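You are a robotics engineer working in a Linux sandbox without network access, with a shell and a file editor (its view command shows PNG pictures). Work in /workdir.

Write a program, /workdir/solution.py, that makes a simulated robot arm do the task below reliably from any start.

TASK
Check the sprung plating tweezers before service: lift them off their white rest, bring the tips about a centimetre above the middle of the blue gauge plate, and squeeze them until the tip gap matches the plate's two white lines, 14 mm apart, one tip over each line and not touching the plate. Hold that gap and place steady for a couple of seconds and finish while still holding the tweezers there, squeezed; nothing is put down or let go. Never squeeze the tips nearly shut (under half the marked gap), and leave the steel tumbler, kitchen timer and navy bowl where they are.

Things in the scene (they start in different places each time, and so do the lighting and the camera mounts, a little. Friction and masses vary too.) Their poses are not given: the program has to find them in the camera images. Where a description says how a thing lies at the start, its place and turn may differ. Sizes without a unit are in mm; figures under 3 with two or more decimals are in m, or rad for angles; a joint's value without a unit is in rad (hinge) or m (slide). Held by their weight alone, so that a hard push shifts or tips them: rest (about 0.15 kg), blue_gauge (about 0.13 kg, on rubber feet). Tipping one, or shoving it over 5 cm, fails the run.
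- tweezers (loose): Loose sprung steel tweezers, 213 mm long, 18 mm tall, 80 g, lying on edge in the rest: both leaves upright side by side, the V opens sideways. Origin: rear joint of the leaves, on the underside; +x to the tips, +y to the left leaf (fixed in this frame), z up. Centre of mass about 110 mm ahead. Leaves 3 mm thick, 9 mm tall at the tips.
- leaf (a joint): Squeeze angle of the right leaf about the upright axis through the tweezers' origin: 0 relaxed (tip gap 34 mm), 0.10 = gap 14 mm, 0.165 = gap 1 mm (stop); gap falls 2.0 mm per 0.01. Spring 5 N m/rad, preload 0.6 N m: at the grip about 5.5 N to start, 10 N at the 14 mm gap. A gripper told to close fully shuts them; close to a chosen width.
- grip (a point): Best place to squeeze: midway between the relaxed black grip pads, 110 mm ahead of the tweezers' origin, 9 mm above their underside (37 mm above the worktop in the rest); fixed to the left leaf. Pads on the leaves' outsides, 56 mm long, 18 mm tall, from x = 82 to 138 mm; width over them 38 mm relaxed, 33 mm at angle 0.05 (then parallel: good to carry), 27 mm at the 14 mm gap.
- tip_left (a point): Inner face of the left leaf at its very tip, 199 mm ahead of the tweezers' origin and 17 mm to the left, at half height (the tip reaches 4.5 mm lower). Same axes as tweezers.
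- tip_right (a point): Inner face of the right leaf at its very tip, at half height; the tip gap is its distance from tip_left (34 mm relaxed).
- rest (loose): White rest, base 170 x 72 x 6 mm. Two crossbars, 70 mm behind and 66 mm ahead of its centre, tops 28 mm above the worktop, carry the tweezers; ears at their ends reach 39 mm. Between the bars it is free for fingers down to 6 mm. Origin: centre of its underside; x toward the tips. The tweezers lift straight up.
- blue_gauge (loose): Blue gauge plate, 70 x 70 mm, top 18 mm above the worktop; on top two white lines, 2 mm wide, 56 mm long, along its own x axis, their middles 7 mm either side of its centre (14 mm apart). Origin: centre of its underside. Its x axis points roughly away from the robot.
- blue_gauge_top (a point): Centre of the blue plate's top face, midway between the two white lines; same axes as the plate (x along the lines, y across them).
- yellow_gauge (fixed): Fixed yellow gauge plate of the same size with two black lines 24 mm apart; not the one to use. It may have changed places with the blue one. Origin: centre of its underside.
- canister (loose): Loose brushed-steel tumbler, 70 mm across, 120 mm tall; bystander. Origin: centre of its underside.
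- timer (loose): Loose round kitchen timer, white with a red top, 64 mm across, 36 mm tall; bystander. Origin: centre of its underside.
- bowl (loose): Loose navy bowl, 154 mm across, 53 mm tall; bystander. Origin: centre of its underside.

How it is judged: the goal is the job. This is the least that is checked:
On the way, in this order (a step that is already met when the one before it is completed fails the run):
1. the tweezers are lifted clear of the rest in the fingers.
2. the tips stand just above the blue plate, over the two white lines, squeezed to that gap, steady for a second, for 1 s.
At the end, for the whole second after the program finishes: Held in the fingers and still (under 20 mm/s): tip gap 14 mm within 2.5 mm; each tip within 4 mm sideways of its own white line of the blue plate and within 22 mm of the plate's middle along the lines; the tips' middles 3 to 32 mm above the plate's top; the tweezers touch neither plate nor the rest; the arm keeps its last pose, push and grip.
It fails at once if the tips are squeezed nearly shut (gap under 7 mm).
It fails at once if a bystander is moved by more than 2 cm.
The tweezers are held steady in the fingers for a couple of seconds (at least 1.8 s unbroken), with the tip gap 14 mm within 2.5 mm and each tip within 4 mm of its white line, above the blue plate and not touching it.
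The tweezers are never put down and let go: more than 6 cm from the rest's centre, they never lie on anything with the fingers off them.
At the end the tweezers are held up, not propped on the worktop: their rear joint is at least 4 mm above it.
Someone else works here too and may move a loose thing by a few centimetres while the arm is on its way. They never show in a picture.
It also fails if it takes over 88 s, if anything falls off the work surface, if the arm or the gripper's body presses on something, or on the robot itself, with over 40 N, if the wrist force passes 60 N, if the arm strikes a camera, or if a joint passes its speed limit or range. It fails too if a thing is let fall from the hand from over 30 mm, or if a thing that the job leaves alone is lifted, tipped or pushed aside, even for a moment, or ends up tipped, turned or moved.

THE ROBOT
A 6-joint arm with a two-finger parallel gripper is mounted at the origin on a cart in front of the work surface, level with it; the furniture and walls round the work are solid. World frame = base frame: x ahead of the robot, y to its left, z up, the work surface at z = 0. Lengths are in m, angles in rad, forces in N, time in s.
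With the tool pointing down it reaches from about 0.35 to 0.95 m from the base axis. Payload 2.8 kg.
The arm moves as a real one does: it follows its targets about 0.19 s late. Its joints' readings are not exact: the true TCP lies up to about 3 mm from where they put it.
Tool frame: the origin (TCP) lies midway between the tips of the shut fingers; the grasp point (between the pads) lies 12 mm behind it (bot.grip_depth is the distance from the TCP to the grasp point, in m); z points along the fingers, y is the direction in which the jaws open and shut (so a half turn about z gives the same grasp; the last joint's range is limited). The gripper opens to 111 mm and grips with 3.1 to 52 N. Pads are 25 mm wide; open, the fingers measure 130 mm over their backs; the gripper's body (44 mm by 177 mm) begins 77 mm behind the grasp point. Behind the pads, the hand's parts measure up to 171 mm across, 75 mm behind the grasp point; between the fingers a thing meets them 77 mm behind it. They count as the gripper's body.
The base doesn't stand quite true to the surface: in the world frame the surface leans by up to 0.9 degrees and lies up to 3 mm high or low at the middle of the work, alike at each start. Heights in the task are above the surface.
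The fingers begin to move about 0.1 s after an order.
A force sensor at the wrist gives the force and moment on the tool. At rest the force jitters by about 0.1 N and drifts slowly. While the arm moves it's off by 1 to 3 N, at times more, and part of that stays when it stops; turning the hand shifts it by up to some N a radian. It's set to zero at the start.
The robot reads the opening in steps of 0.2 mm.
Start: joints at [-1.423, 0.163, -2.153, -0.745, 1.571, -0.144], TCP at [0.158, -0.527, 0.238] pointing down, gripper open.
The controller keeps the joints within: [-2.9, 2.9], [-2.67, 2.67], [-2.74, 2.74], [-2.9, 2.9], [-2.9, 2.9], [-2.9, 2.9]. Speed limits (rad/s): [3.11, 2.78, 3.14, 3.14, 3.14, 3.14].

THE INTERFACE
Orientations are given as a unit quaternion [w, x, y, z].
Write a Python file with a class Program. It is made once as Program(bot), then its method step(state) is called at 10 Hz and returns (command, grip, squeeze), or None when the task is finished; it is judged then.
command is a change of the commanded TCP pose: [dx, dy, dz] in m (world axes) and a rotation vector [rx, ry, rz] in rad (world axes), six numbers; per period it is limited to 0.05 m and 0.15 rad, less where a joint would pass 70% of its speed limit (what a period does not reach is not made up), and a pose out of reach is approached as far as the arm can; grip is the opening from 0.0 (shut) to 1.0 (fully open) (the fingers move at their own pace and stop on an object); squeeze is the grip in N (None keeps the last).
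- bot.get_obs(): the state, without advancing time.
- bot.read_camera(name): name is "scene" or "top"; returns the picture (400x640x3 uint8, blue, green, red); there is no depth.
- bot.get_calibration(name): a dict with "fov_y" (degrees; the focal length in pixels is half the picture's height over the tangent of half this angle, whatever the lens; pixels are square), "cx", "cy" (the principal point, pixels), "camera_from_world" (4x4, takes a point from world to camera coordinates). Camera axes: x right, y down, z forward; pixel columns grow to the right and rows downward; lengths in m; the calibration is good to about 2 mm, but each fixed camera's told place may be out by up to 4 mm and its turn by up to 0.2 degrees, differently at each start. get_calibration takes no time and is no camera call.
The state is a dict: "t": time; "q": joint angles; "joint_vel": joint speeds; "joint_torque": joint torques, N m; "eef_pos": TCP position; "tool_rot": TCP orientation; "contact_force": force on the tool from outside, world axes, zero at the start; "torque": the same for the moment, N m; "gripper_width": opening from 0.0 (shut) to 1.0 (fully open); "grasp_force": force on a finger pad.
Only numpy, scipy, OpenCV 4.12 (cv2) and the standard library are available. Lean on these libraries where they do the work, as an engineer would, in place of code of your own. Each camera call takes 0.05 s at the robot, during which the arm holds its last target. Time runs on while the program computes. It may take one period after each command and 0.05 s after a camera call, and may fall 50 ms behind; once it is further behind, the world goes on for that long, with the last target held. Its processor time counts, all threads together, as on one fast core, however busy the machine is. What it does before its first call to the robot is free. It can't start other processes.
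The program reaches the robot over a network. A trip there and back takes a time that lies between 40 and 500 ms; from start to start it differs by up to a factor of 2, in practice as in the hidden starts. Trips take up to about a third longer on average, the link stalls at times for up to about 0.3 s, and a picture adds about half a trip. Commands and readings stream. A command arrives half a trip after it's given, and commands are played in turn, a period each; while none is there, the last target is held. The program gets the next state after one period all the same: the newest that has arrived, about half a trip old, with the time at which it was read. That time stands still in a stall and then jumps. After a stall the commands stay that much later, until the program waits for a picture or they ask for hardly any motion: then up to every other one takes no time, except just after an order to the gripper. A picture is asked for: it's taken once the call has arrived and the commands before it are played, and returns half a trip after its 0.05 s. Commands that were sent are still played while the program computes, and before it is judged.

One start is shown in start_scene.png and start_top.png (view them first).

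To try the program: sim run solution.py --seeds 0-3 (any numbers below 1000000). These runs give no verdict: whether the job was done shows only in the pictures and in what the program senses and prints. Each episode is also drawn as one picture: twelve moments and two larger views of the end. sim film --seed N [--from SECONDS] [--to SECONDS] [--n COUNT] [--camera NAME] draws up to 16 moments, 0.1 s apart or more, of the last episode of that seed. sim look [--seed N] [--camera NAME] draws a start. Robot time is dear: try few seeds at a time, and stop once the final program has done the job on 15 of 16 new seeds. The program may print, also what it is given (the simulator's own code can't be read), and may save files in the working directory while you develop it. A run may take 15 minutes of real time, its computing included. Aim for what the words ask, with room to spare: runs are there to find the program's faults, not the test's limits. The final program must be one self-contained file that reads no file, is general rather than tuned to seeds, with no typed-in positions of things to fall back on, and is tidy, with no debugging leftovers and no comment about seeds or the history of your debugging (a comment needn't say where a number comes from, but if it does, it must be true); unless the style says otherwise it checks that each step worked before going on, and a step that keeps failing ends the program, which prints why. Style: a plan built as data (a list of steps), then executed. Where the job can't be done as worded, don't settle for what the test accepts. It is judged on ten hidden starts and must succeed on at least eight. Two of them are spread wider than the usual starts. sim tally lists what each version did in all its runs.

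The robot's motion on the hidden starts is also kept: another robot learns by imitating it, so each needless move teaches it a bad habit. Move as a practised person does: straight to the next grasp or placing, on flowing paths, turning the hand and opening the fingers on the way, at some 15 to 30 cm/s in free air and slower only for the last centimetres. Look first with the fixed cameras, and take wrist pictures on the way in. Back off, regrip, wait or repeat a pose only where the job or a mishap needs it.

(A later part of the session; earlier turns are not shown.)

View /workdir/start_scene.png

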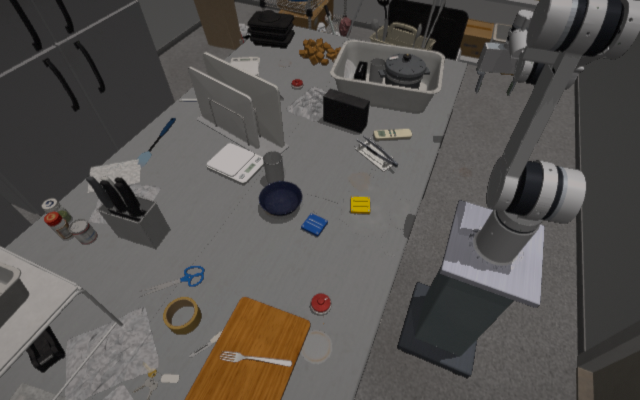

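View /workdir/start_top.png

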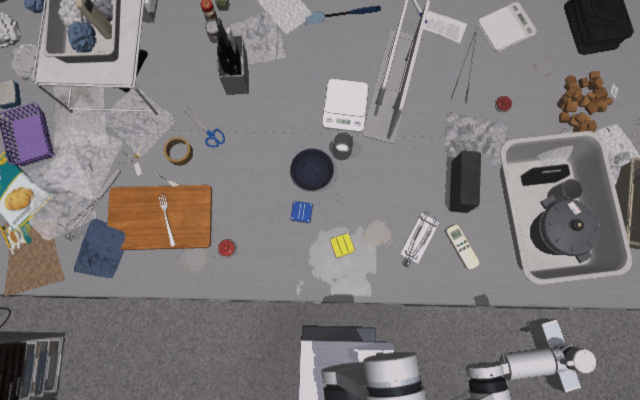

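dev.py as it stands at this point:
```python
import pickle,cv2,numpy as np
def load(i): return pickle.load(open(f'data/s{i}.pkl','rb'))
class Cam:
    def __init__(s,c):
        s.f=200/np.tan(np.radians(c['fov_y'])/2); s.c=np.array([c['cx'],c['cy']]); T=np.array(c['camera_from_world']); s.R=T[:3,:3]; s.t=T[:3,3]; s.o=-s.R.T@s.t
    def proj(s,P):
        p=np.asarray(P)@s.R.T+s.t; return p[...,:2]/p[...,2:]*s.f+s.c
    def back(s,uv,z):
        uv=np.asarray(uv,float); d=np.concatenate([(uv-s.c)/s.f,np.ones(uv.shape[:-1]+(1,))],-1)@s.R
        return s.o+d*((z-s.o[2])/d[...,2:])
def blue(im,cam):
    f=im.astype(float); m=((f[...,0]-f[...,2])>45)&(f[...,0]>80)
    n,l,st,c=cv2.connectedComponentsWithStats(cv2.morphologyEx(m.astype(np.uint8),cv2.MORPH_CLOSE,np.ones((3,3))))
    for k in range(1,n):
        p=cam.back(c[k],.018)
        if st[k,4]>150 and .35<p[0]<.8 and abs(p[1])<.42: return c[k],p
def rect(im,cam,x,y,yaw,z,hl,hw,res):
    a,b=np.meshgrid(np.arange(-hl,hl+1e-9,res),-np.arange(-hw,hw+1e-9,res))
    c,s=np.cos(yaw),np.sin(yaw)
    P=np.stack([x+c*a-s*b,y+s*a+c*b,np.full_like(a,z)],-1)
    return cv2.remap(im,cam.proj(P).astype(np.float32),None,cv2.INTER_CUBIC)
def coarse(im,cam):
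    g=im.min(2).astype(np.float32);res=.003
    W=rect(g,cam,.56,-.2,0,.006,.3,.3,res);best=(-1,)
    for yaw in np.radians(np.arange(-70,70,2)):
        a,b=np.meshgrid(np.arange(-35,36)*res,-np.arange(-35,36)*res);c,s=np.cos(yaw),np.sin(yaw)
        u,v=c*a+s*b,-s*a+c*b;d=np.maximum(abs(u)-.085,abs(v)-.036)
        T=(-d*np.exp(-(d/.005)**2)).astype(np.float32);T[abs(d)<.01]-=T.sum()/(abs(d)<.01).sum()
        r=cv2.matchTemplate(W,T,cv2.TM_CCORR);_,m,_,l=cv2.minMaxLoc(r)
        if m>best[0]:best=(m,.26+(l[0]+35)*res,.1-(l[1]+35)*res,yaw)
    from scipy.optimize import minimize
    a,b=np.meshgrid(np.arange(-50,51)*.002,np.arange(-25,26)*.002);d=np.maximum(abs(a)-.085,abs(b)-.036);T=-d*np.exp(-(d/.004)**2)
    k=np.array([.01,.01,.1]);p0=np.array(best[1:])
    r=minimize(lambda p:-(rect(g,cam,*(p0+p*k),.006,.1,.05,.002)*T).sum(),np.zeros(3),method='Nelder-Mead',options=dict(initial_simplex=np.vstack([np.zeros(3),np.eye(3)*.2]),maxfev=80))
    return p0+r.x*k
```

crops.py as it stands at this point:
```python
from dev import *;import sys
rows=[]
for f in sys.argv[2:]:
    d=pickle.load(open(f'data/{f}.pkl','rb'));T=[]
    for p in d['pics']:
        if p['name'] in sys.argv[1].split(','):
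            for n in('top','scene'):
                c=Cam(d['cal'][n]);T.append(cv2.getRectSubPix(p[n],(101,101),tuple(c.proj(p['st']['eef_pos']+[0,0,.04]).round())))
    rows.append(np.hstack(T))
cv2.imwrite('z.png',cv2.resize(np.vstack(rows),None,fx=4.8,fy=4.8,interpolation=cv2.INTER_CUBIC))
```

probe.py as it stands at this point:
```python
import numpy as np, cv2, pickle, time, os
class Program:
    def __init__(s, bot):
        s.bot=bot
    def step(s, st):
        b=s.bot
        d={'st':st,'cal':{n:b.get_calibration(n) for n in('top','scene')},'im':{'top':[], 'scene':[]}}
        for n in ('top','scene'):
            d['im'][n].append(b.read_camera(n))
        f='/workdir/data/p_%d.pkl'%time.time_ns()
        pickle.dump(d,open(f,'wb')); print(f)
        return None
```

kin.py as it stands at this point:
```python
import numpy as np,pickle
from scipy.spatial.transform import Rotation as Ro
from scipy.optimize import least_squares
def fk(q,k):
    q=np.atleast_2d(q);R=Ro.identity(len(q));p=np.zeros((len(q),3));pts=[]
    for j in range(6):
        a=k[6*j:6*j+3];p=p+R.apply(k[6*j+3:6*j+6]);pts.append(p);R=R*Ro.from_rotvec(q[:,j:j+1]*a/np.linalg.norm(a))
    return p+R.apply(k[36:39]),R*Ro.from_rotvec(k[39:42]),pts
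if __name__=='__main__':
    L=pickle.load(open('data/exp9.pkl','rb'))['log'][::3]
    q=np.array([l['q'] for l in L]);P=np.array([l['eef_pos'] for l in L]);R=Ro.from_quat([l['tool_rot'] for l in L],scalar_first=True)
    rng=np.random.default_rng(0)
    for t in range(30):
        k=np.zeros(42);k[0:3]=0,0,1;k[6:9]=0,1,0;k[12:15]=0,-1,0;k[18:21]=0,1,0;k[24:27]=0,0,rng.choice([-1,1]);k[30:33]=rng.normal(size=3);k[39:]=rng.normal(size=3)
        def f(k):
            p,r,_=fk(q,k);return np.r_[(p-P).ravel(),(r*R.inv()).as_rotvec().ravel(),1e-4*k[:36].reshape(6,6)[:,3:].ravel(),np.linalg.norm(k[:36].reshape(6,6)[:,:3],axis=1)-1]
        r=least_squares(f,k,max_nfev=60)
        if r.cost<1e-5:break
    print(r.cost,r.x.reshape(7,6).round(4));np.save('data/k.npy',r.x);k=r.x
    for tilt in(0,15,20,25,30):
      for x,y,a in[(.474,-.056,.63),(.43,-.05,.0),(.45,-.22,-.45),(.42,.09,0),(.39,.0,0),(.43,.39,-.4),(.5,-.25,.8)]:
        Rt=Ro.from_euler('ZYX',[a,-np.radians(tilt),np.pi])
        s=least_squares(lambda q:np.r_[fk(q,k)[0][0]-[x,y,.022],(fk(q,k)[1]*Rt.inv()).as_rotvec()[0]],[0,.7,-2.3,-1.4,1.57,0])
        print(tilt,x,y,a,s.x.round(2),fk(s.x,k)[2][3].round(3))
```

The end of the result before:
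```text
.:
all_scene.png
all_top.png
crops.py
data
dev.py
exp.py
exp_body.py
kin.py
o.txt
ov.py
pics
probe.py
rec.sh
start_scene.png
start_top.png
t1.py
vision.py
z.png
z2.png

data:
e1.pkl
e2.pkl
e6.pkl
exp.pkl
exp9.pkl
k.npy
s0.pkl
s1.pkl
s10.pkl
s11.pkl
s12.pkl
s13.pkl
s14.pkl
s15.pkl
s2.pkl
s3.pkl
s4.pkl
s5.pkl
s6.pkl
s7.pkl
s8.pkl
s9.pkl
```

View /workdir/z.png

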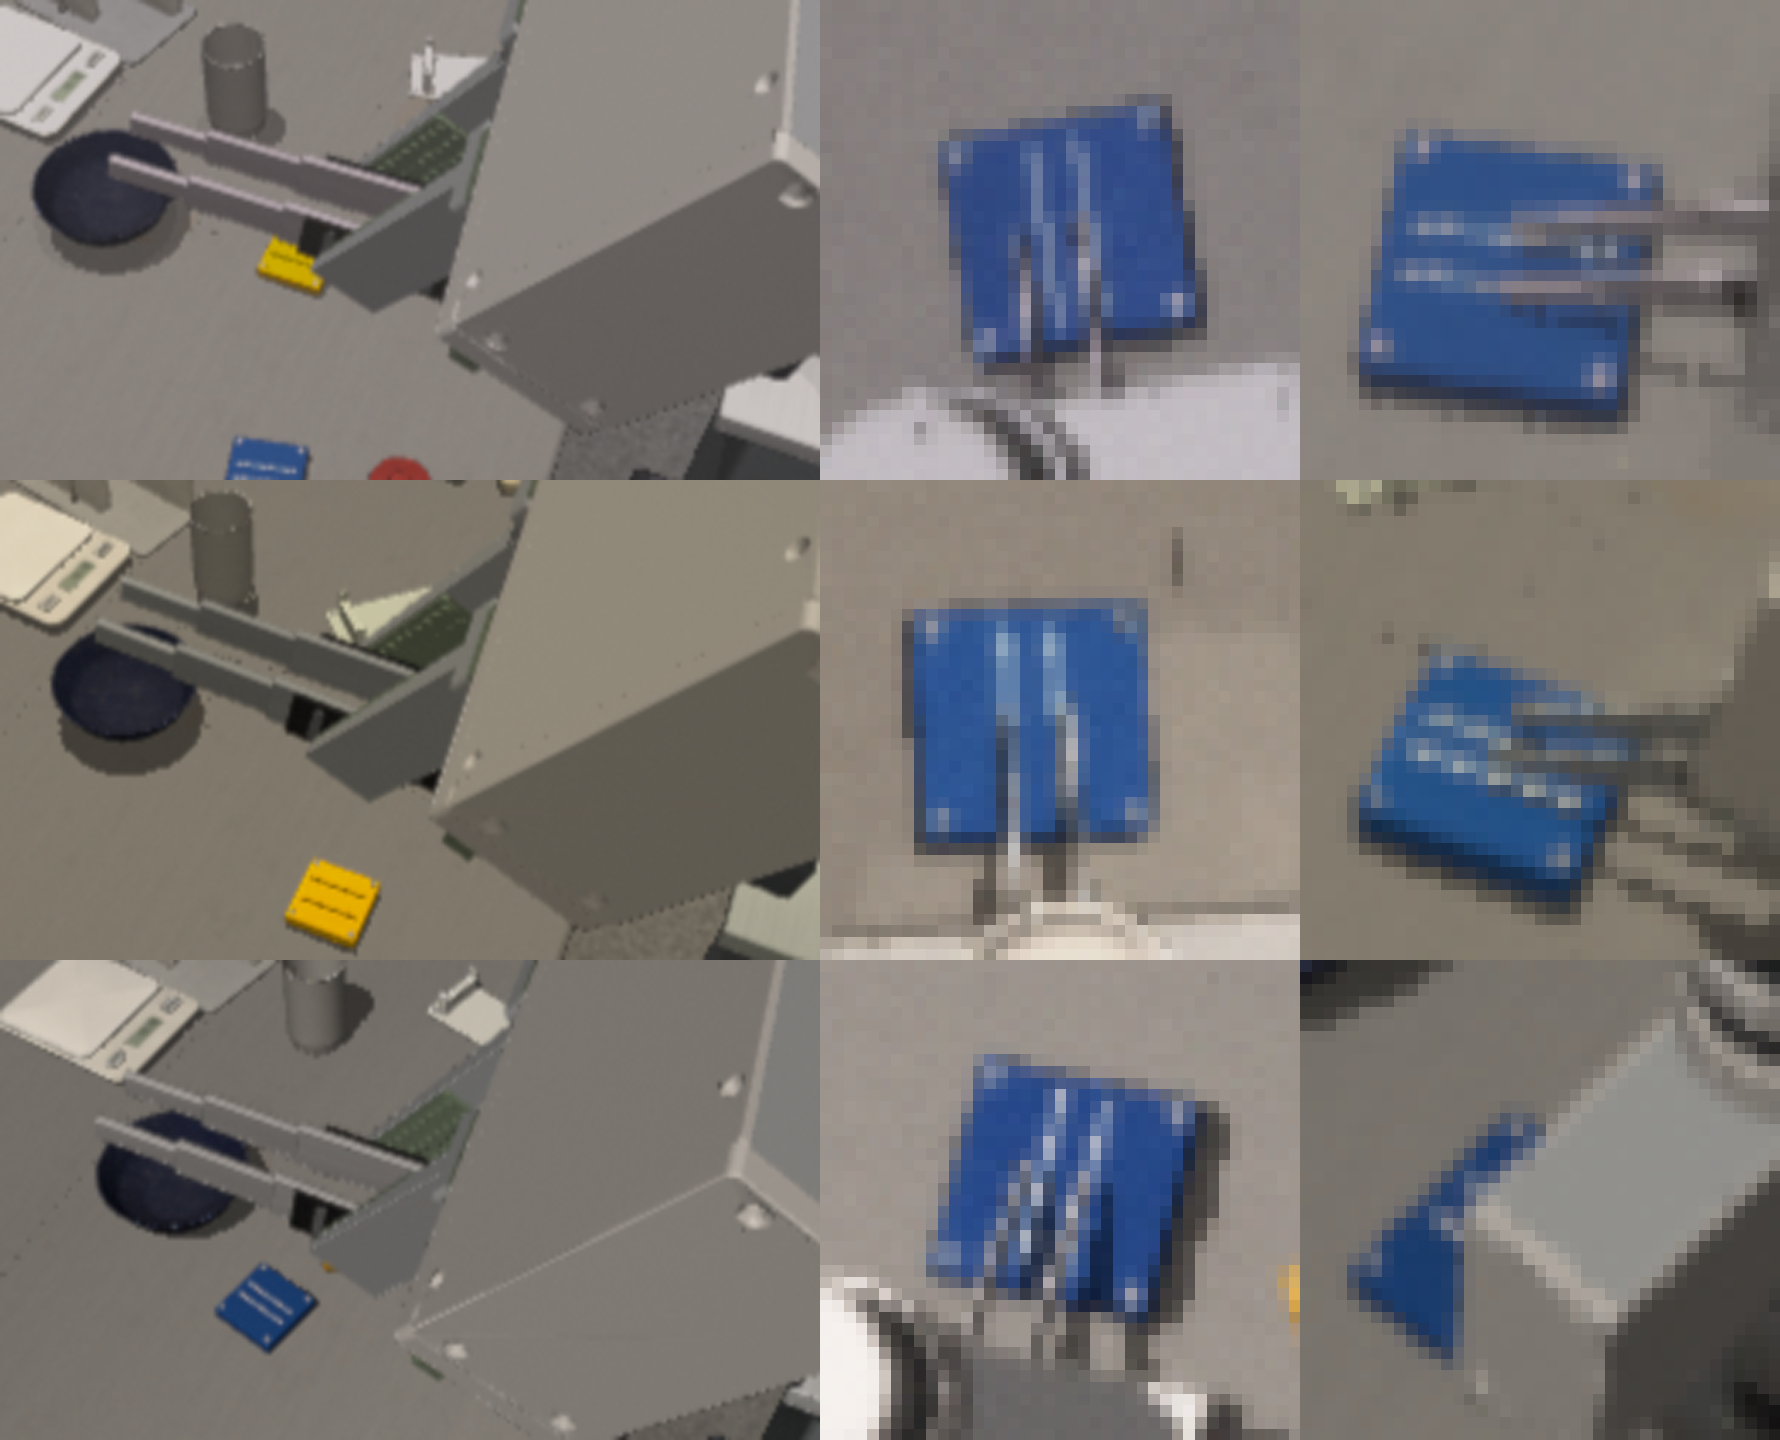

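```bash
cd /workdir; cat > solution.py <<'E'
"""Lift the plating tweezers and hold them, squeezed to 14 mm, over the blue gauge plate.

The hand grasps the tweezers leaning back and presents them tips down. That keeps
fingers and tail above the low things that may stand behind the plate, and leaves the
tips in sight of the top camera, where they are measured directly against the plate.

The pose of a thing on the worktop is (x, y, z, yaw). The tweezers' frame used here has
its origin midway between the tips: x ahead, y to the left, z up. Units: m, rad, N, s.
"""
from itertools import product
from typing import Callable, NamedTuple

import cv2
import numpy as np
from scipy.interpolate import BPoly
from scipy.ndimage import gaussian_filter, map_coordinates
from scipy.optimize import minimize, nnls
from scipy.spatial.transform import Rotation

# Robot
PERIOD = 0.1
FULL_OPENING = 0.111
HAND_BOX = ((-0.022, 0.022), (-0.0885, 0.0885), (-0.182, -0.088))   # tool frame
WRIST_RADIUS, WRIST_TOP = 0.032, -0.28                              # tool frame
WORK_AREA = ((0.25, 0.95), (-0.65, 0.65))
# How far the hand can lean back at a distance from the base before the arm folds up.
LEAN_RADII, LEAN_LIMITS = (0.39, 0.43, 0.50), np.radians((0, 14, 24))

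# Things
PLATE_HALF, PLATE_TOP = 0.035, 0.018
MARKED_GAP = 0.014
PADS_IN_REST = np.array([0.005, 0.0, 0.037])
PADS_TO_TIPS = 0.089
LEAF_THICKNESS = 0.003
LEAF_SPLAY = 0.025                 # of each leaf from the centre line, at the marked gap
LEAF_PARTS = ((-0.028, 0.0, 0.009), (-0.057, -0.028, 0.013), (-0.085, -0.057, 0.017))
GAP_PER_WIDTH = 1.95

# Job
OPEN_WIDTH, CARRY_WIDTH, GAUGE_WIDTH = 0.080, 0.0325, 0.0275
GRIP_LIMIT, HOLDING_FORCE, BUMP_FORCE = 25.0, 3.5, 8.0
GRASP_AHEAD, GRASP_DEPTH = 0.003, 0.013
HOVER = 0.06
CARRY_HEIGHT = 0.15                # above the tumbler
TIP_HEIGHT = 0.014                 # of the tips' middles: their undersides clear by 1 cm
TIPS_DOWN = np.radians(16)         # fingers and tail above the timer and the rest
HOLD_TIME = 2.5
FREE_SPEED, NEAR_SPEED, TURN_SPEED = 0.28, 0.09, 0.9
ATTEMPTS = 3


class StepFailed(Exception):
    """A step's own check did not pass."""


# ------------------------------------------------------------------ geometry

def place(points, pose):
    """World coordinates of points given in the frame of a thing."""
    c, s = np.cos(pose[3]), np.sin(pose[3])
    return points @ np.array([[c, s, 0], [-s, c, 0], [0, 0, 1]]) + pose[:3]


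def corners(xs, ys, zs):
    return np.array(list(product(xs, ys, zs)))


def tool_rotation(yaw, lean):
    """Tool pointing down, jaws across the heading, leaning back from it."""
    return Rotation.from_euler("ZYX", [yaw, -lean, np.pi])


def tool_pose(state):
    return np.array(state["eef_pos"]), Rotation.from_quat(state["tool_rot"], scalar_first=True)


def outline(centre, half_a, half_b, dark=False):
    """Edge samples of a rectangle: a point, one along the edge, one on its brighter side."""
    a, b = np.array(half_a, float), np.array(half_b, float)
    samples = []
    for out, along in ((a, b), (-a, b), (b, a), (-b, a)):
        length = np.linalg.norm(along)
        tangent = along / length
        brighter = out / np.linalg.norm(out) * (1 if dark else -1)
        reach = length - 0.002
        for s in np.linspace(-reach, reach, int(2 * reach / 0.003)):
            point = centre + out + s * tangent
            samples.append([point, point + 0.001 * tangent, point + 0.001 * brighter])
    return np.array(samples)


HAND_EDGES = outline((0, 0, HAND_BOX[2][0]), (HAND_BOX[0][1], 0, 0), (0, HAND_BOX[1][1], 0))
HAND_EDGES = HAND_EDGES[np.abs(HAND_EDGES[:, 0, 1]) > 0.04]    # the wrist hides the middle
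REST_EDGES = outline((0, 0, 0.006), (0.085, 0, 0), (0, 0.036, 0))
PAD_EDGES = outline(PADS_IN_REST + (0, 0.019, 0), (0.028, 0, 0), (0, 0, 0.009), dark=True)
PLATE_EDGES = outline((0, 0, PLATE_TOP), (PLATE_HALF, 0, 0), (0, PLATE_HALF, 0))
LINE_EDGES = np.vstack([outline((0, y, PLATE_TOP), (0.028, 0, 0), (0, 0.0025, 0), dark=True)
                        for y in (-MARKED_GAP / 2, MARKED_GAP / 2)])


# -------------------------------------------------------------------- vision

def sample(image, pixels):
    return map_coordinates(image, [pixels[..., 1], pixels[..., 0]], order=1, mode="nearest")


def climb(score, start, steps):
    """Local maximum of score and its value; parameters with a zero step stay fixed."""
    basis = np.diag(steps)[np.nonzero(steps)]
    n = len(basis)
    options = {"initial_simplex": np.eye(n + 1, n, -1), "xatol": 0.04, "fatol": np.inf}
    best = minimize(lambda d: -score(start + d @ basis), np.zeros(n),
                    method="Nelder-Mead", options=options)
    return start + best.x @ basis, -best.fun


class View:
    """One picture, as brightness and blueness, with its camera."""

    def __init__(self, picture, calibration, shift):
        transform = np.asarray(calibration["camera_from_world"])
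        self.rotation, self.translation = transform[:3, :3], transform[:3, 3]
        self.focal = picture.shape[0] / 2 / np.tan(np.radians(calibration["fov_y"]) / 2)
        self.centre = np.array([calibration["cx"], calibration["cy"]])
        self.shift = shift
        self.colour = picture / np.median(picture[::8, ::8], axis=(0, 1)).astype(np.float32)
        blue, green, red = cv2.split(cv2.GaussianBlur(self.colour, (0, 0), 0.5))
        self.bright, self.blue = (blue + green + red) / 3, blue - red

    def project(self, points):
        p = points @ self.rotation.T + self.translation
        return self.focal * p[..., :2] / p[..., 2:] + self.centre + self.shift

    def edge_score(self, image, edges):
        """How well the image shows the edges, from -1 to 1."""
        point, along, brighter = np.moveaxis(self.project(edges), -2, 0)
        normal = (along - point)[..., ::-1] * (1, -1)
        side = np.sign(np.sum((brighter - point) * normal, axis=-1, keepdims=True))
        normal *= 0.6 * side / np.linalg.norm(normal, axis=-1, keepdims=True)
        contrast = sample(image, point + normal) - sample(image, point - normal)
        return np.tanh(contrast / 0.4).mean(axis=-1)

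    def register(self, state):
        """Cancel the calibration error: shift the projection onto the hand's top face."""
        position, rotation = tool_pose(state)
        edges = HAND_EDGES @ rotation.as_matrix().T + position
        before = self.shift

        def score(shift):
            self.shift = shift
            return self.edge_score(self.bright, edges)

        start = max(np.array(list(product(range(-3, 4), repeat=2))), key=score)
        shift, quality = climb(score, start, (0.5, 0.5))
        self.shift = shift if quality > 0.25 else before

    def search(self, image, edges, yaws, area, cell=0.005):
        """Coarse poses of a flat outline within an area: the best at each yaw, best first."""
        grid = np.stack(np.meshgrid(*(np.arange(*span, cell) for span in area), edges[0, 0, 2],
                                    indexing="ij"), axis=-1)[:, :, 0]
        slope = np.dstack(np.gradient(gaussian_filter(sample(image, self.project(grid)), 0.7)))
        slope /= np.linalg.norm(slope, axis=2, keepdims=True) + 0.1
        half = int(np.linalg.norm(edges[:, 0, :2], axis=1).max() / cell) + 1
        found = []
        for yaw in yaws:
            turned = place(edges, np.array([0, 0, 0, yaw]))[..., :2]
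            template = np.zeros((2 * half + 1, 2 * half + 1, 2), np.float32)
            cells = np.rint(turned[:, 0] / cell + half).astype(int)
            np.add.at(template, tuple(cells.T), turned[:, 2] - turned[:, 0])
            _, peak, _, (j, i) = cv2.minMaxLoc(cv2.matchTemplate(slope, template, cv2.TM_CCORR))
            found.append((peak, *grid[i + half, j + half, :2], 0.0, yaw))
        return np.array(sorted(found, reverse=True))[:, 1:]

    def fit(self, image, edges, guess, slack=0):
        """Pose and score of a thing near a guess, which may be out by slack 3 mm steps."""
        offsets = 0.003 * np.arange(-slack, slack + 1)
        starts = [guess + (dx, dy, 0, 0) for dx, dy in product(offsets, repeat=2)]
        scores = self.edge_score(image, np.array([place(edges, pose) for pose in starts]))
        return climb(lambda pose: self.edge_score(image, place(edges, pose)),
                     starts[np.argmax(scores)], (0.002, 0.002, 0, 0.03))


def around(pose, distance):
    return [(value - distance, value + distance) for value in pose[:2]]


def find_rest(top, scene):
    """The rest's pose: a white rectangle in both pictures with a black pad above it."""
    guesses = []
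    for guess in top.search(top.bright, REST_EDGES, np.radians(np.arange(-90, 90, 6)), WORK_AREA):
        if all(np.linalg.norm((guess - other)[:2]) > 0.04 for other in guesses):
            guesses.append(guess)
    rated = []
    for guess in guesses[:3]:
        pose, in_top = top.fit(top.bright, REST_EDGES, guess)
        _, in_scene = scene.fit(scene.bright, np.vstack([REST_EDGES, PAD_EDGES]), pose, slack=4)
        rated.append(((in_top + in_scene) / 2, pose))
    quality, pose = max(rated, key=lambda entry: entry[0])
    if quality < 0.3:
        raise StepFailed("the white rest is not to be seen")
    return pose


def find_plate(top, area, heading):
    """The blue plate's pose, with the yaw within an eighth of a turn of the heading."""
    yaws = heading + np.radians(np.arange(-40, 41, 10))
    pose, quality = top.fit(top.blue, PLATE_EDGES, top.search(top.blue, PLATE_EDGES, yaws, area)[0])
    if quality < 0.25:
        raise StepFailed("the blue plate is not to be seen")
    return pose


def along_lines(top, plate):
    """The plate's pose with its x axis along the white lines, away from the robot."""
    across = plate - (0, 0, 0, np.copysign(np.pi / 2, plate[3]))
    return max(plate, across, key=lambda pose: top.edge_score(top.blue, place(LINE_EDGES, pose)))


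def leaf_boxes(gap):
    """Corners of the leaves' front parts in the tweezers' frame; the odd ones are on top."""
    boxes = []
    for side, (rear, front, height) in product((1, -1), LEAF_PARTS):
        box = corners((rear, front), (gap / 2, gap / 2 + LEAF_THICKNESS), (-height / 2, height / 2))
        box[:, 1] = side * (box[:, 1] - LEAF_SPLAY * box[:, 0])
        boxes.append(box)
    return np.array(boxes)


class PlatePatch:
    """The plate's top in one view, to be compared with a drawing of lines and leaves."""

    ZOOM = 8

    def __init__(self, view, plate, state):
        self.view = view
        inner = (0.004 - PLATE_HALF, PLATE_HALF - 0.004)
        face = place(corners(inner, (-0.024, 0.024), [PLATE_TOP]), plate)
        x, y, width, height = cv2.boundingRect(view.project(face).astype(np.float32))
        self.origin, self.size = np.array([x - 2, y - 2]), (width + 4, height + 4)

        self.lines = np.zeros((self.size[1] * self.ZOOM, self.size[0] * self.ZOOM, 3), np.uint8)
        clear = self.lines.copy()
        for middle in (-MARKED_GAP / 2, MARKED_GAP / 2):
            line = corners((-0.028, 0.028), (middle - 0.001, middle + 0.001), [PLATE_TOP])
            self.draw(self.lines, place(line, plate), (255, 0, 0))

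        position, rotation = tool_pose(state)
        wrist = [(WRIST_RADIUS * np.cos(a), WRIST_RADIUS * np.sin(a), z)
                 for a in np.linspace(0, 2 * np.pi, 13) for z in (HAND_BOX[2][0], WRIST_TOP)]
        self.draw(clear, face, (255, 0, 0))
        for part in (corners(*HAND_BOX), wrist):
            self.draw(clear, position + rotation.apply(part), (0, 255, 0))
        cover = self.shrink(clear)
        self.visible = (cover[..., 0] > 0.5) & (cover[..., 1] < 0.01)

        # Zero on blue paint whether lit or shaded, so that shadows do not pass for leaves.
        blue, _, red = view.colour[y - 2:y + height + 2, x - 2:x + width + 2][self.visible].T
        if len(blue) < 60:
            raise StepFailed("the hand hides the plate")
        self.grey = red - blue * np.percentile(red / (blue + 1e-3), 30)

    def draw(self, canvas, points, colour):
        pixels = (self.view.project(points) - self.origin + 0.5) * self.ZOOM - 0.5
        hull = cv2.convexHull(np.rint(16 * pixels).astype(np.int32))
        cv2.fillConvexPoly(canvas, hull, colour, shift=4)

    def shrink(self, canvas):
        small = cv2.resize(canvas, self.size, interpolation=cv2.INTER_AREA)
        return cv2.GaussianBlur(small / 255, (0, 0), 0.5)

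    def misfit(self, boxes):
        """Residual with the best brightness for the lines and the leaves' sides and tops."""
        canvas = self.lines.copy()
        for box in boxes:
            self.draw(canvas, box, (0, 255, 0))
            self.draw(canvas, box[1::2], (0, 0, 255))
        line, side, upper = self.shrink(canvas)[self.visible].T
        flat = np.ones_like(line)
        return nnls(np.column_stack([line, side + upper, upper, flat, -flat]), self.grey)[1]


def measure_tips(patch, expected, attitude):
    """Where the tips are seen, less where they were expected, and their gap."""
    axes = attitude.as_matrix()
    left = axes[:, 1]
    ahead = np.cross(left, (0, 0, 1))
    prior, spread = np.array([0, 0, MARKED_GAP]), np.array([0.005, 0.005, 0.002])

    def misfit(x):
        return patch.misfit(leaf_boxes(x[2]) @ axes.T + expected + x[0] * ahead + x[1] * left)

    def score(x):
        return -100 * np.log(misfit(x)) - np.sum(((x - prior) / spread) ** 2)

    start = max((prior + (0, y, 0) for y in np.linspace(-0.009, 0.009, 19)), key=score)
    best, _ = climb(score, start, (0.004, 0.001, 0.0015))
    if misfit(best) > 0.9 * patch.misfit([]):
        raise StepFailed("the tips are not to be seen over the plate")
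    return best[0] * ahead + best[1] * left, best[2]
E
cat > t2.py <<'E'
from solution import *;import pickle,sys,time
np.set_printoptions(suppress=True,precision=2,linewidth=200);Z=np.zeros(2);K=[1e3,1e3,1e3,57.3]
for i in range(16):
    d=pickle.load(open(f'data/s{i}.pkl','rb'));t=time.process_time();top,sc=[View(d['im'][n][0],d['cal'][n],Z) for n in('top','scene')];top.register(d['st'])
    r=find_rest(top,sc);t1=time.process_time();p=along_lines(top,find_plate(top,WORK_AREA,0));print(i,top.shift,r*K,p*K,'%.2f %.2f'%(t1-t,time.process_time()-t1))
for f in('e6','e1','e2'):
    d=pickle.load(open(f'data/{f}.pkl','rb'));P={p['name']:p for p in d['pics']}
    V=lambda k,n:View(P[k][n],d['cal'][n],Z)
    top=V('start','top');top.register(P['start']['st']);r=find_rest(top,V('start','scene'));print(f,'rest',r*K,top.shift)
    for n in('top','scene'):
        v=V('hover',n);v.register(P['hover']['st']);v0=V('start',n);v0.shift=v.shift
        pos,R=tool_pose(P['hover']['st']);q=v.edge_score(v.bright,HAND_EDGES@R.as_matrix().T+pos)
        a,s=v.fit(v.bright,REST_EDGES,r,4);a0,s0=v0.fit(v0.bright,REST_EDGES,r,4);print('  hover',n,v.shift,round(q,2),(a-r)*K,round(s,2),(a0-r)*K,round(s0,2))
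    for k in('sq','end'):
        v=V(k,'top');st=P[k]['st'];v.register(st);pl=find_plate(v,WORK_AREA,0);pos,R=tool_pose(st)
        att=R*tool_rotation(0,d['beta']).inv();ex=pos-R.apply([0,0,.013])+att.apply([.084,0,0]);t=time.process_time()
        pa=PlatePatch(v,pl,st);o,g=measure_tips(pa,ex,att);Rp=Rotation.from_euler('z',-pl[3])
        print('  ',k,v.shift,'off',Rp.apply(o)*1e3,'tip',Rp.apply(ex+o-pl[:3])*1e3,'gap %.2f'%(g*1e3),'ratio %.2f t %.2f'%(pa.misfit(leaf_boxes(g)@att.as_matrix().T+ex+o)/pa.misfit([]),time.process_time()-t))
E
python3 t2.py
cat > near.py <<'E'
from solution import *;import pickle,sys
rows=[]
for f in sys.argv[1:]:
    d=pickle.load(open(f'data/{f}.pkl','rb'));p=d['pics'][-1];v=View(p['scene'],d['cal']['scene'],np.zeros(2));pos,R=tool_pose(p['st'])
    e=HAND_EDGES[HAND_EDGES[:,0,1]<0]
    att=R*tool_rotation(0,d['beta']).inv();ex=pos-R.apply([0,0,.013])+att.apply([.084,0,0])
    a,b=np.meshgrid(np.arange(-.04,.02,.0001),np.arange(-.03,.03,.0001));Q=np.stack([a,b,0*a+.0045],-1)@att.as_matrix().T+ex
    im=cv2.remap(p['scene'],v.project(Q).astype(np.float32),None,cv2.INTER_CUBIC);rows.append(cv2.convertScaleAbs(im,alpha=2,beta=-80))
cv2.imwrite('z.png',np.hstack(rows))
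E
python3 near.py e6 e1 e2
```

View /workdir/z.png

```text
0 [-0.16 -1.26] [ 514.27 -250.92    0.    -26.81] [662.41 198.08   0.   -20.17] 0.19 0.04
1 [-2.18  0.33] [564.71 -88.59   0.    43.85] [512.32  83.32   0.     1.12] 0.20 0.04
2 [-0.51 -1.79] [ 562.03 -165.38    0.    -16.41] [610.6  302.2    0.   -13.89] 0.19 0.04
3 [ 2.08 -0.78] [ 494.81 -253.12    0.     11.71] [588.22 340.65   0.     1.06] 0.20 0.04
4 [-0.88  1.96] [ 529.8  -243.52    0.    -17.15] [615.46   0.53   0.    -1.  ] 0.20 0.04
5 [-0.72  0.02] [ 478.07 -221.56    0.    -11.27] [564.83 366.86   0.   -10.51] 0.19 0.04
6 [ 1.34 -1.25] [ 488.8  -179.71    0.     16.28] [513.41 396.24   0.    14.12] 0.18 0.04
7 [-0.27 -1.85] [ 552.84 -196.7     0.    -24.08] [581.98 169.64   0.    -9.13] 0.18 0.04
8 [ 0.53 -0.12] [474.01 -54.46   0.    35.93] [585.54 311.89   0.   -10.4 ] 0.18 0.04
9 [-0.76 -2.4 ] [ 460.53 -233.67    0.     12.65] [630.16 244.14   0.   -17.87] 0.18 0.04
10 [-1.33 -0.48] [ 473.75 -242.25    0.    -14.55] [624.36  75.32   0.    -6.1 ] 0.17 0.04
11 [0.52 1.43] [ 587.99 -181.54    0.     -9.7 ] [673.46  42.43   0.     0.34] 0.18 0.04
12 [-1.45 -0.06] [ 503.85 -140.49    0.    -24.15] [705.13 122.64   0.     1.4 ] 0.19 0.04
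13 [ 0.02 -1.01] [ 539.17 -236.33    0.    -10.24] [607.68   6.92   0.    12.62] 0.18 0.04
14 [-1.2  -0.53] [ 598.89 -153.62    0.     12.77] [675.07 155.28   0.   -17.36] 0.18 0.04
15 [-0.83 -0.62] [ 475.6  -247.56    0.    -21.18] [537.75  86.8    0.    13.69] 0.19 0.04
e6 rest [ 488.84 -179.73    0.     16.29] [ 1.33 -1.24]
  hover top [ 0.44 -1.37] 0.32 [-0.68 -5.05  0.    1.42] 0.15 [-0.24 -3.16  0.    0.01] 0.51
  hover scene [-1.45 -0.55] 0.36 [ 0.65 -0.3   0.   -0.26] 0.55 [ 0.76 -1.25  0.    0.82] 0.63
   sq [-0.18 -0.36] off [-1.52  2.02  0.  ] tip [-1.28  2.84 32.59] gap 14.75 ratio 0.38 t 0.02
   end [-0.15 -0.36] off [-1.88  2.35 -0.  ] tip [-1.85  2.69 32.36] gap 14.72 ratio 0.34 t 0.02
e1 rest [564.64 -88.57   0.    43.87] [-2.18  0.33]
  hover top [-2.28  0.36] 0.41 [-1.06 -0.13  0.   -0.92] 0.25 [ 0.11 -0.37  0.   -0.  ] 0.66
  hover scene [-2.82  1.23] 0.47 [-5.3  -0.7   0.   -0.67] 0.46 [-4.88 -1.06  0.   -0.36] 0.61
   sq [-1.97  0.59] off [ 1.93  0.24 -0.  ] tip [ 1.87 -1.66 32.23] gap 14.60 ratio 0.48 t 0.02
   end [-2.01  0.57] off [ 1.94  0.24 -0.  ] tip [ 2.33 -1.56 32.92] gap 14.41 ratio 0.46 t 0.02
e2 rest [ 562.01 -165.37    0.    -16.39] [-0.51 -1.8 ]
  hover top [-0.64 -1.74] 0.54 [-0.05 -1.03  0.    0.37] 0.36 [ 0.22 -0.49  0.   -0.01] 0.59
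  hover scene [-1.04  2.68] 0.33 [ 3.71 -1.04  0.   -0.27] 0.53 [4.07 0.04 0.   0.21] 0.53
   sq [-0.86 -1.57] off [ 0.18  1.12 -0.  ] tip [ 1.37  1.12 32.75] gap 14.36 ratio 0.46 t 0.02
   end [-0.86 -1.54] off [ 0.71  1.03 -0.  ] tip [ 1.97  0.99 32.77] gap 14.34 ratio 0.46 t 0.02
```

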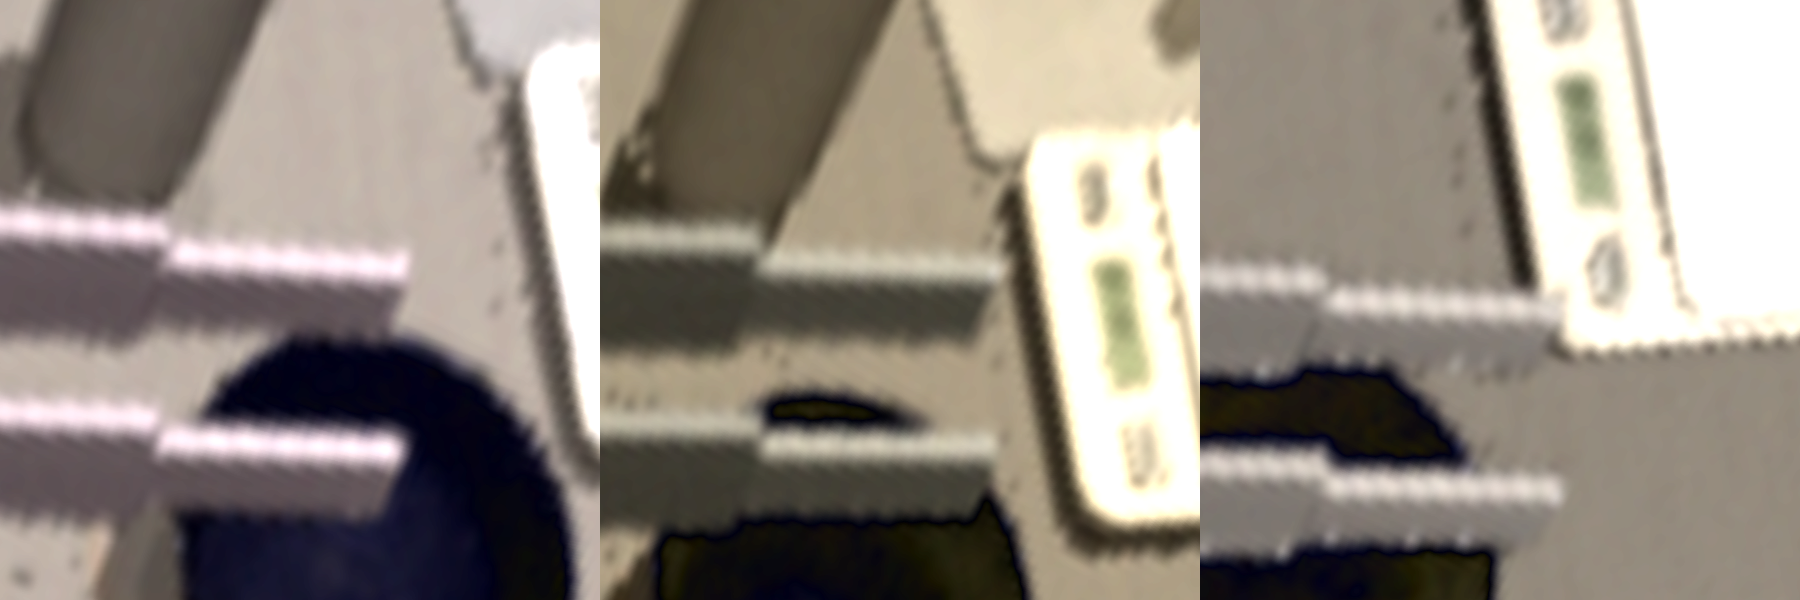

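```bash
cd /workdir; python3 - <<'E'
s=open('solution.py').read()
def rep(a,b):
    global s
    assert s.count(a)==1,a
    s=s.replace(a,b)
rep("import BPoly","import BSpline")
rep("(0.39, 0.43, 0.50), np.radians((0, 14, 24))","(0.345, 0.405, 0.435, 0.49), np.radians((-15, 0, 8, 24))")
rep("LEAF_PARTS = ((-0.028, 0.0, 0.009), (-0.057, -0.028, 0.013), (-0.085, -0.057, 0.017))","# The leaves narrow in steps toward the tips: rear end, front end and height of each part.\nLEAF_PARTS = ((-0.025, 0.0, 0.009), (-0.053, -0.025, 0.013), (-0.085, -0.053, 0.017))")
rep("0.080, 0.0325, 0.0275","0.080, 0.0325, 0.027")
rep("25.0, 3.5, 8.0","25.0, 3.5, 12.0")
rep("0.003, 0.013\nHOVER = 0.06","0.004, 0.015\nHOVER = 0.07")
rep("HOLD_TIME = 2.5\nFREE_SPEED, NEAR_SPEED, TURN_SPEED = 0.28, 0.09, 0.9\nATTEMPTS = 3\n","""AIM_TOLERANCE = np.array([0.006, 0.001, 0.0013])     # along the lines, across them, gap
HOLD_TOLERANCE = np.array([0.010, 0.0018, 0.0018])
HOLD_TIME = 2.0
SPEED, ACCELERATION, TURN_SPEED = 0.28, 0.4, 0.7
""")
rep('''def outline(''','''def max_lean(point):
    return np.interp(np.linalg.norm(point[:2]), LEAN_RADII, LEAN_LIMITS)


def ease(fraction):
    x = np.clip(fraction, 0, 1)
    return x * x * (3 - 2 * x)


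def timed_path(points, least_time):
    """One position a period on the curve the control points span, and the way gone at each."""
    degree = min(2, len(points) - 1)
    knots = np.pad(np.linspace(0, 1, len(points) - degree + 1), degree, mode="edge")
    curve, u = BSpline(knots, points, degree), np.linspace(0, 1, 200)
    way = np.r_[0, np.cumsum(np.linalg.norm(np.diff(curve(u), axis=0), axis=1) + 1e-9)]
    ramp = min(SPEED / ACCELERATION, np.sqrt(way[-1] / ACCELERATION))
    duration = max(ramp + way[-1] / (ACCELERATION * ramp), least_time)
    times = (np.arange(round(duration / PERIOD)) + 0.5) * PERIOD
    speeds = np.minimum(np.minimum(times, times[::-1]), SPEED / ACCELERATION)
    gone = way[-1] * np.cumsum(speeds) / speeds.sum()
    return curve(np.interp(gone, way, u)), gone


def arch(start, end):
    """Inner control points of a carry: up, across at arm's length from the base, and down."""
    span = np.linalg.norm((end - start)[:2])
    corner = min(0.4, 0.16 / span)
    nearest = min(np.linalg.norm(start[:2]), LEAN_RADII[-1])
    plan = [start[:2] + f * (end - start)[:2] for f in (0, corner, 1 - corner, 1)]
    for point in plan[1:3]:
        point *= max(1, nearest / np.linalg.norm(point))
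    return [np.r_[point, CARRY_HEIGHT] for point in plan]


def outline(''')
rep('''PLATE_EDGES =''','''LOADED_REST_EDGES = np.vstack([REST_EDGES, PAD_EDGES])
PLATE_EDGES =''')
rep('''    """The rest's pose: a white rectangle in both pictures with a black pad above it."""''','''    """The rest's pose by each camera: a white rectangle with a black pad above it."""''')
rep('''        _, in_scene = scene.fit(scene.bright, np.vstack([REST_EDGES, PAD_EDGES]), pose, slack=4)
        rated.append(((in_top + in_scene) / 2, pose))
    quality, pose = max''','''        from_side, in_scene = scene.fit(scene.bright, LOADED_REST_EDGES, pose, slack=5)
        rated.append(((in_top + in_scene) / 2, pose, from_side))
    quality, pose, from_side = max''')
rep('''rest is not to be seen")
    return pose
''','''rest is not to be seen")
    return pose, from_side


def refind_rest(scene, last):
    """The rest's pose in the scene camera, within some centimetres of the last one."""
    yaws = last[3] + np.radians(np.arange(-30, 31, 6))
    guess = scene.search(scene.bright, REST_EDGES, yaws, around(last, 0.17))[0]
    fits = [scene.fit(scene.bright, LOADED_REST_EDGES, start) for start in (last, guess)]
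    pose, quality = max(fits, key=lambda fit: fit[1])
    if quality < 0.2:
        raise StepFailed("the white rest is no longer to be seen")
    return pose
''')
rep('''        if len(blue) < 60:
            raise StepFailed("the hand hides the plate")
        self.grey = red - blue * np.percentile(red / (blue + 1e-3), 30)
''','''        self.hidden = len(blue) < 60
        self.grey = None if self.hidden else red - blue * np.percentile(red / (blue + 1e-3), 30)
''')
rep('''less where they were expected, and their gap."""
''','''less where they were expected, and their gap; None if unseen."""
    if patch.hidden:
        return None
''')
rep('''        raise StepFailed("the tips are not to be seen over the plate")
''','''        return None
''')
rep("> 0.9 * patch","> 0.85 * patch")
s+='''

# ---------------------------------------------------------------------- plan

class Step(NamedTuple):
    """An action yields one command a period, if any, and raises StepFailed if it did not work."""
    name: str
    action: Callable
    retry_from: str
    attempts: int


class Program:
    def __init__(self, bot):
        self.bot = bot
        self.plan = [
            Step("survey", self.survey, "survey", 3),
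            Step("approach", self.approach, "approach", 3),
            Step("reach down", self.reach_down, "approach", 3),
            Step("grasp", self.grasp, "approach", 3),
            Step("carry", self.carry, "carry", 1),
            Step("squeeze", self.squeeze, "squeeze", 2),
            Step("align", self.align, "align", 2),
            Step("hold", self.hold, "align", 3),
        ]
        self.state = bot.get_obs()
        self.position, self.rotation = tool_pose(self.state)    # as commanded
        self.width = FULL_OPENING * self.state["gripper_width"]
        self.top_shift = np.zeros(2)
        self.rest = self.rest_from_side = self.plate = None
        self.grasp_lean = self.tips_in_tool = None
        self.commands = self.execute()

    def step(self, state):
        self.state = state
        command = next(self.commands, None)
        return None if command is None else (command, self.width / FULL_OPENING, GRIP_LIMIT)

    def execute(self):
        names = [step.name for step in self.plan]
        failures = dict.fromkeys(names, 0)
        index = 0
        while index < len(self.plan):
            step = self.plan[index]
            try:
                yield from step.action() or ()
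                index += 1
            except StepFailed as reason:
                failures[step.name] += 1
                if failures[step.name] == step.attempts:
                    print(f"Stopped at '{step.name}': {reason}.")
                    return
                print(f"'{step.name}' failed: {reason}. Going on from '{step.retry_from}'.")
                index = names.index(step.retry_from)

    # Steps

    def survey(self):
        top = self.top_view()
        self.rest, self.rest_from_side = find_rest(top, self.scene_view())
        self.plate = along_lines(top, find_plate(top, WORK_AREA, 0.0))

    def approach(self):
        """Come to just above the tweezers, and follow them if they were moved meanwhile."""
        position, rotation = self.grasp_pose()
        hover = position + (0, 0, HOVER)
        bend = np.r_[hover[:2], (self.position[2] + hover[2]) / 2]
        yield from self.move([bend, hover], rotation, OPEN_WIDTH)
        seen = refind_rest(self.scene_view(), self.rest_from_side)
        moved = seen - self.rest_from_side
        if np.linalg.norm(moved[:2]) > 0.003 or abs(moved[3]) > 0.04:
            self.rest, self.rest_from_side = self.rest + moved, seen
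        arrived = yield from self.wait_for(
            lambda: np.linalg.norm(self.state["eef_pos"] - hover) < 0.006)
        if not arrived:
            self.position, self.rotation = tool_pose(self.state)
            raise StepFailed("the hand did not get above the tweezers")

    def reach_down(self):
        position, rotation = self.grasp_pose()
        yield from self.move([position + (0, 0, f * HOVER) for f in (1, 0.5, 0)], rotation)

    def grasp(self):
        yield from self.move_fingers(CARRY_WIDTH, 0.9)
        if not (yield from self.wait_for(self.holding)):
            yield from self.move_fingers(OPEN_WIDTH, 0.9)
            raise StepFailed("the fingers did not close on the tweezers")
        self.grasp_lean = max_lean(self.rest)
        tips = place(PADS_IN_REST + (PADS_TO_TIPS, 0, 0), self.rest)
        self.tips_in_tool = self.rotation.inv().apply(tips - self.position)

    def carry(self):
        position, rotation = self.gauge_pose()
        yield from self.move(arch(self.position, position) + [position], rotation)
        self.check_holding()

    def squeeze(self):
        yield from self.move_fingers(GAUGE_WIDTH, 0.6)
        if not (yield from self.wait_for(self.holding)):
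            raise StepFailed("the tweezers are not held at the gauge width")

    def align(self):
        """Look and correct until each tip is over its line."""
        for tolerance in (AIM_TOLERANCE, AIM_TOLERANCE, HOLD_TOLERANCE, HOLD_TOLERANCE):
            error, _ = self.inspect()
            wrong = np.abs(error) > tolerance
            if not wrong.any():
                return
            width = self.width - (error[2] / GAP_PER_WIDTH if wrong[2] else 0)
            self.position, self.rotation = tool_pose(self.state)
            position, rotation = self.gauge_pose()
            yield from self.move([position], rotation,
                                 np.clip(width, GAUGE_WIDTH - 0.001, GAUGE_WIDTH + 0.001))
            yield from self.stay(0.4)
        raise StepFailed("the tips do not settle over the lines")

    def hold(self):
        for command in self.stay(HOLD_TIME):
            self.check_holding()
            yield command
        error, seen = self.inspect()
        if np.any(np.abs(error) > HOLD_TOLERANCE):
            raise StepFailed("the tips did not stay over the lines")
        along, across, gap = 1000 * (error + (0, 0, MARKED_GAP))
        source = f"gap {gap:.1f} mm" if seen else "by the hand's pose only: the tips were not seen"
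        print(f"Holding {along:+.1f} mm along and {across:+.1f} mm across the lines, {source}.")

    # Goals

    def grasp_pose(self):
        rotation = tool_rotation(self.rest[3], max_lean(self.rest))
        pads = place(PADS_IN_REST + (GRASP_AHEAD, 0, 0), self.rest)
        return pads + rotation.apply((0, 0, GRASP_DEPTH)), rotation

    def gauge_pose(self):
        hand = place(np.array([-0.08, 0, 0]), self.plate)
        rotation = tool_rotation(self.plate[3], min(self.grasp_lean - TIPS_DOWN, max_lean(hand)))
        tips = self.plate[:3] + (0, 0, PLATE_TOP + TIP_HEIGHT)
        return tips - rotation.apply(self.tips_in_tool), rotation

    # Sensing

    def view(self, name, shift):
        picture = self.bot.read_camera(name)
        self.state = self.bot.get_obs()
        return View(picture, self.bot.get_calibration(name), shift)

    def scene_view(self):
        return self.view("scene", np.zeros(2))

    def top_view(self):
        top = self.view("top", self.top_shift)
        top.register(self.state)
        self.top_shift = top.shift
        return top

    def inspect(self):
        """Update the plate and the tips; give their error (along, across, gap) and if seen."""
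        top = self.top_view()
        self.check_holding()
        self.plate = find_plate(top, around(self.plate, 0.15), self.plate[3])
        to_plate = Rotation.from_euler("z", -self.plate[3])
        position, rotation = tool_pose(self.state)
        tips, gap, sighting = position + rotation.apply(self.tips_in_tool), MARKED_GAP, None
        along, across, _ = to_plate.apply(tips - self.plate[:3])
        if abs(along) < 0.018 and abs(across) < 0.012:
            attitude = rotation * tool_rotation(0, self.grasp_lean).inv()
            sighting = measure_tips(PlatePatch(top, self.plate, self.state), tips, attitude)
        if sighting:
            tips, gap = tips + sighting[0], sighting[1]
            self.tips_in_tool = rotation.inv().apply(tips - position)
        return np.r_[to_plate.apply(tips - self.plate[:3])[:2], gap - MARKED_GAP], bool(sighting)

    def holding(self):
        at_width = abs(FULL_OPENING * self.state["gripper_width"] - self.width) < 0.0015
        return at_width and self.state["grasp_force"] > HOLDING_FORCE

    def check_holding(self):
        if self.state["grasp_force"] < HOLDING_FORCE:
            raise StepFailed("the tweezers are no longer in the fingers")

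    # Motion

    def move(self, points, rotation, width=None, least_time=0.4):
        """Sweep past the control points to the last, turning and setting the fingers on the way."""
        first_rotation, first_width = self.rotation, self.width
        first_force = np.array(self.state["contact_force"])
        turn = (rotation * first_rotation.inv()).as_rotvec()
        least_time = max(least_time, np.linalg.norm(turn) / TURN_SPEED)
        path, gone = timed_path([self.position, *points], least_time)
        for position, fraction in zip(path, gone / gone[-1]):
            if np.linalg.norm(self.state["contact_force"] - first_force) > BUMP_FORCE:
                raise StepFailed("the hand met something on its way")
            turned = Rotation.from_rotvec(turn * ease(fraction)) * first_rotation
            command = np.r_[position - self.position, (turned * self.rotation.inv()).as_rotvec()]
            self.position, self.rotation = position, turned
            if width is not None:
                self.width = first_width + fraction * (width - first_width)
            yield command

    def move_fingers(self, width, duration):
        yield from self.move([self.position], self.rotation, width, duration)

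    @staticmethod
    def stay(duration):
        for _ in range(round(duration / PERIOD)):
            yield np.zeros(6)

    def wait_for(self, condition, timeout=1.5):
        for command in self.stay(timeout):
            if condition():
                return True
            yield command
        return False
'''
s=s.replace("and the way gone at each","and the share gone at each").replace("""    gone = way[-1] * np.cumsum(speeds) / speeds.sum()
    return curve(np.interp(gone, way, u)), gone""","""    gone = np.cumsum(speeds) / speeds.sum()
    return curve(np.interp(gone * way[-1], way, u)), gone""").replace("""        path, gone = timed_path([self.position, *points], least_time)
        for position, fraction in zip(path, gone / gone[-1]):""","""        for position, fraction in zip(*timed_path([self.position, *points], least_time)):""")
open('solution.py','w').write(s)
E
cat > rec_tail.py <<'E'

import pickle,time
Base=Program
class Program(Base):
    def __init__(s,bot):
        s.log=[];s.pics=[];super().__init__(bot)
    def view(s,name,shift):
        pic=s.bot.read_camera(name);s.state=s.bot.get_obs()
        s.pics.append(dict(cam=name,im=pic,st=s.state))
        return View(pic,s.bot.get_calibration(name),shift)
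    def inspect(s):
        e,k=super().inspect();print('t %.1f'%s.state['t'],(e*1e3).round(2),k,(s.tips_in_tool*1e3).round(1),s.top_shift.round(2),'F %.2f w %.2f'%(s.state['grasp_force'],s.state['gripper_width']*111));return e,k
    def step(s,st):
        s.log.append(st);r=super().step(st)
        if r is None:
            s.scene_view();f='/workdir/data/p_%d.pkl'%time.time_ns();print(f)
            pickle.dump(dict(log=s.log,pics=s.pics,cal={n:s.bot.get_calibration(n) for n in('top','scene')},beta=s.grasp_lean,plate=s.plate,tips=s.tips_in_tool,shift=s.top_shift,rest=s.rest),open(f,'wb'))
        return r
E
cat > lim.py <<'E'
from solution import *;from kin import fk;import pickle
k=np.load('data/k.npy');st=pickle.load(open('data/s0.pkl','rb'))['st']
class B:
    def get_obs(s):return st
def ik(q,p,R):
    for _ in range(4):
        P,Q,_=fk(np.vstack([q,q+1e-5*np.eye(6)]),k);e=np.c_[P-p,(Q*R.inv()).as_rotvec()];q=q-np.linalg.solve((e[1:]-e[0]).T/1e-5,e[0])
    return q
for r,pl in[((.474,-.056,.63),(.585,.31,-.2)),((.43,-.05,0),(.5,.4,.4)),((.44,-.2,-.45),(.48,.42,-.5)),((.45,-.2,-.4),(.48,.03,0)),((.42,-.28,-.8),(.45,.05,.4)),((.47,-.1,1.),(.5,.05,-.5)),((.47,-.1,-.7),(.74,.1,.5))]:
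    P=Program(B());P.rest=np.array([*r[:2],0,r[2]]);P.plate=np.array([*pl[:2],0,pl[2]]);Q=[st['q']];V=[]
    def go(g):
        for c in g:Q.append(ik(Q[-1],P.position,P.rotation));V.append(np.linalg.norm(c[:3])*10)
    p,R=P.grasp_pose();h=p+(0,0,HOVER);go(P.move([np.r_[h[:2],(h[2]+.238)/2],h],R));go(P.reach_down())
    P.holding=lambda:True;go(P.grasp());P.check_holding=lambda:0;go(P.carry());Q=np.array(Q)
    print(r,pl,np.degrees(P.grasp_lean).round(),abs(Q).max(0).round(2),(abs(np.diff(Q,axis=0)).max(0)*10).round(1),len(Q),round(max(V),2))
for f in('e1','e2','e6'):
    L=pickle.load(open(f'data/{f}.pkl','rb'))['log'];print(np.ptp([l['contact_force'] for l in L],axis=0))
E
python3 lim.py
```

```text
(0.474, -0.056, 0.63) (0.585, 0.31, -0.2) 20.0 [1.42 1.01 2.7  2.18 1.88 1.06] [0.8 1.1 0.6 1.  0.4 1.3] 73 0.28
(0.43, -0.05, 0) (0.5, 0.4, 0.4) 7.0 [1.42 0.94 2.72 2.13 1.63 0.41] [0.7 1.3 0.5 1.5 0.1 0.4] 74 0.28
(0.44, -0.2, -0.45) (0.48, 0.42, -0.5) 22.0 [1.42 1.19 2.68 2.51 1.67 1.25] [0.7 1.1 0.5 1.3 0.2 0.7] 79 0.28
(0.45, -0.2, -0.4) (0.48, 0.03, 0) 24.0 [1.42 1.21 2.7  2.53 1.69 0.26] [0.6 1.5 0.5 1.8 0.2 0.3] 64 0.29
(0.42, -0.28, -0.8) (0.45, 0.05, 0.4) 24.0 [1.42 1.18 2.69 2.48 1.61 0.51] [0.6 1.4 0.6 1.6 0.1 0.5] 64 0.29
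(0.47, -0.1, 1.0) (0.5, 0.05, -0.5) 21.0 [1.42 0.83 2.66 1.93 1.94 1.54] [0.8 0.9 0.4 0.7 0.5 2.3] 73 0.26
(0.47, -0.1, -0.7) (0.74, 0.1, 0.5) 21.0 [1.42 1.14 2.72 2.43 1.62 0.54] [0.7 1.3 0.8 1.6 0.2 0.8] 68 0.28
[5.56756796 4.76184181 5.55689279]
[4.36167074 4.2703903  5.40742957]
[4.14345304 5.36012192 5.82647615]
```

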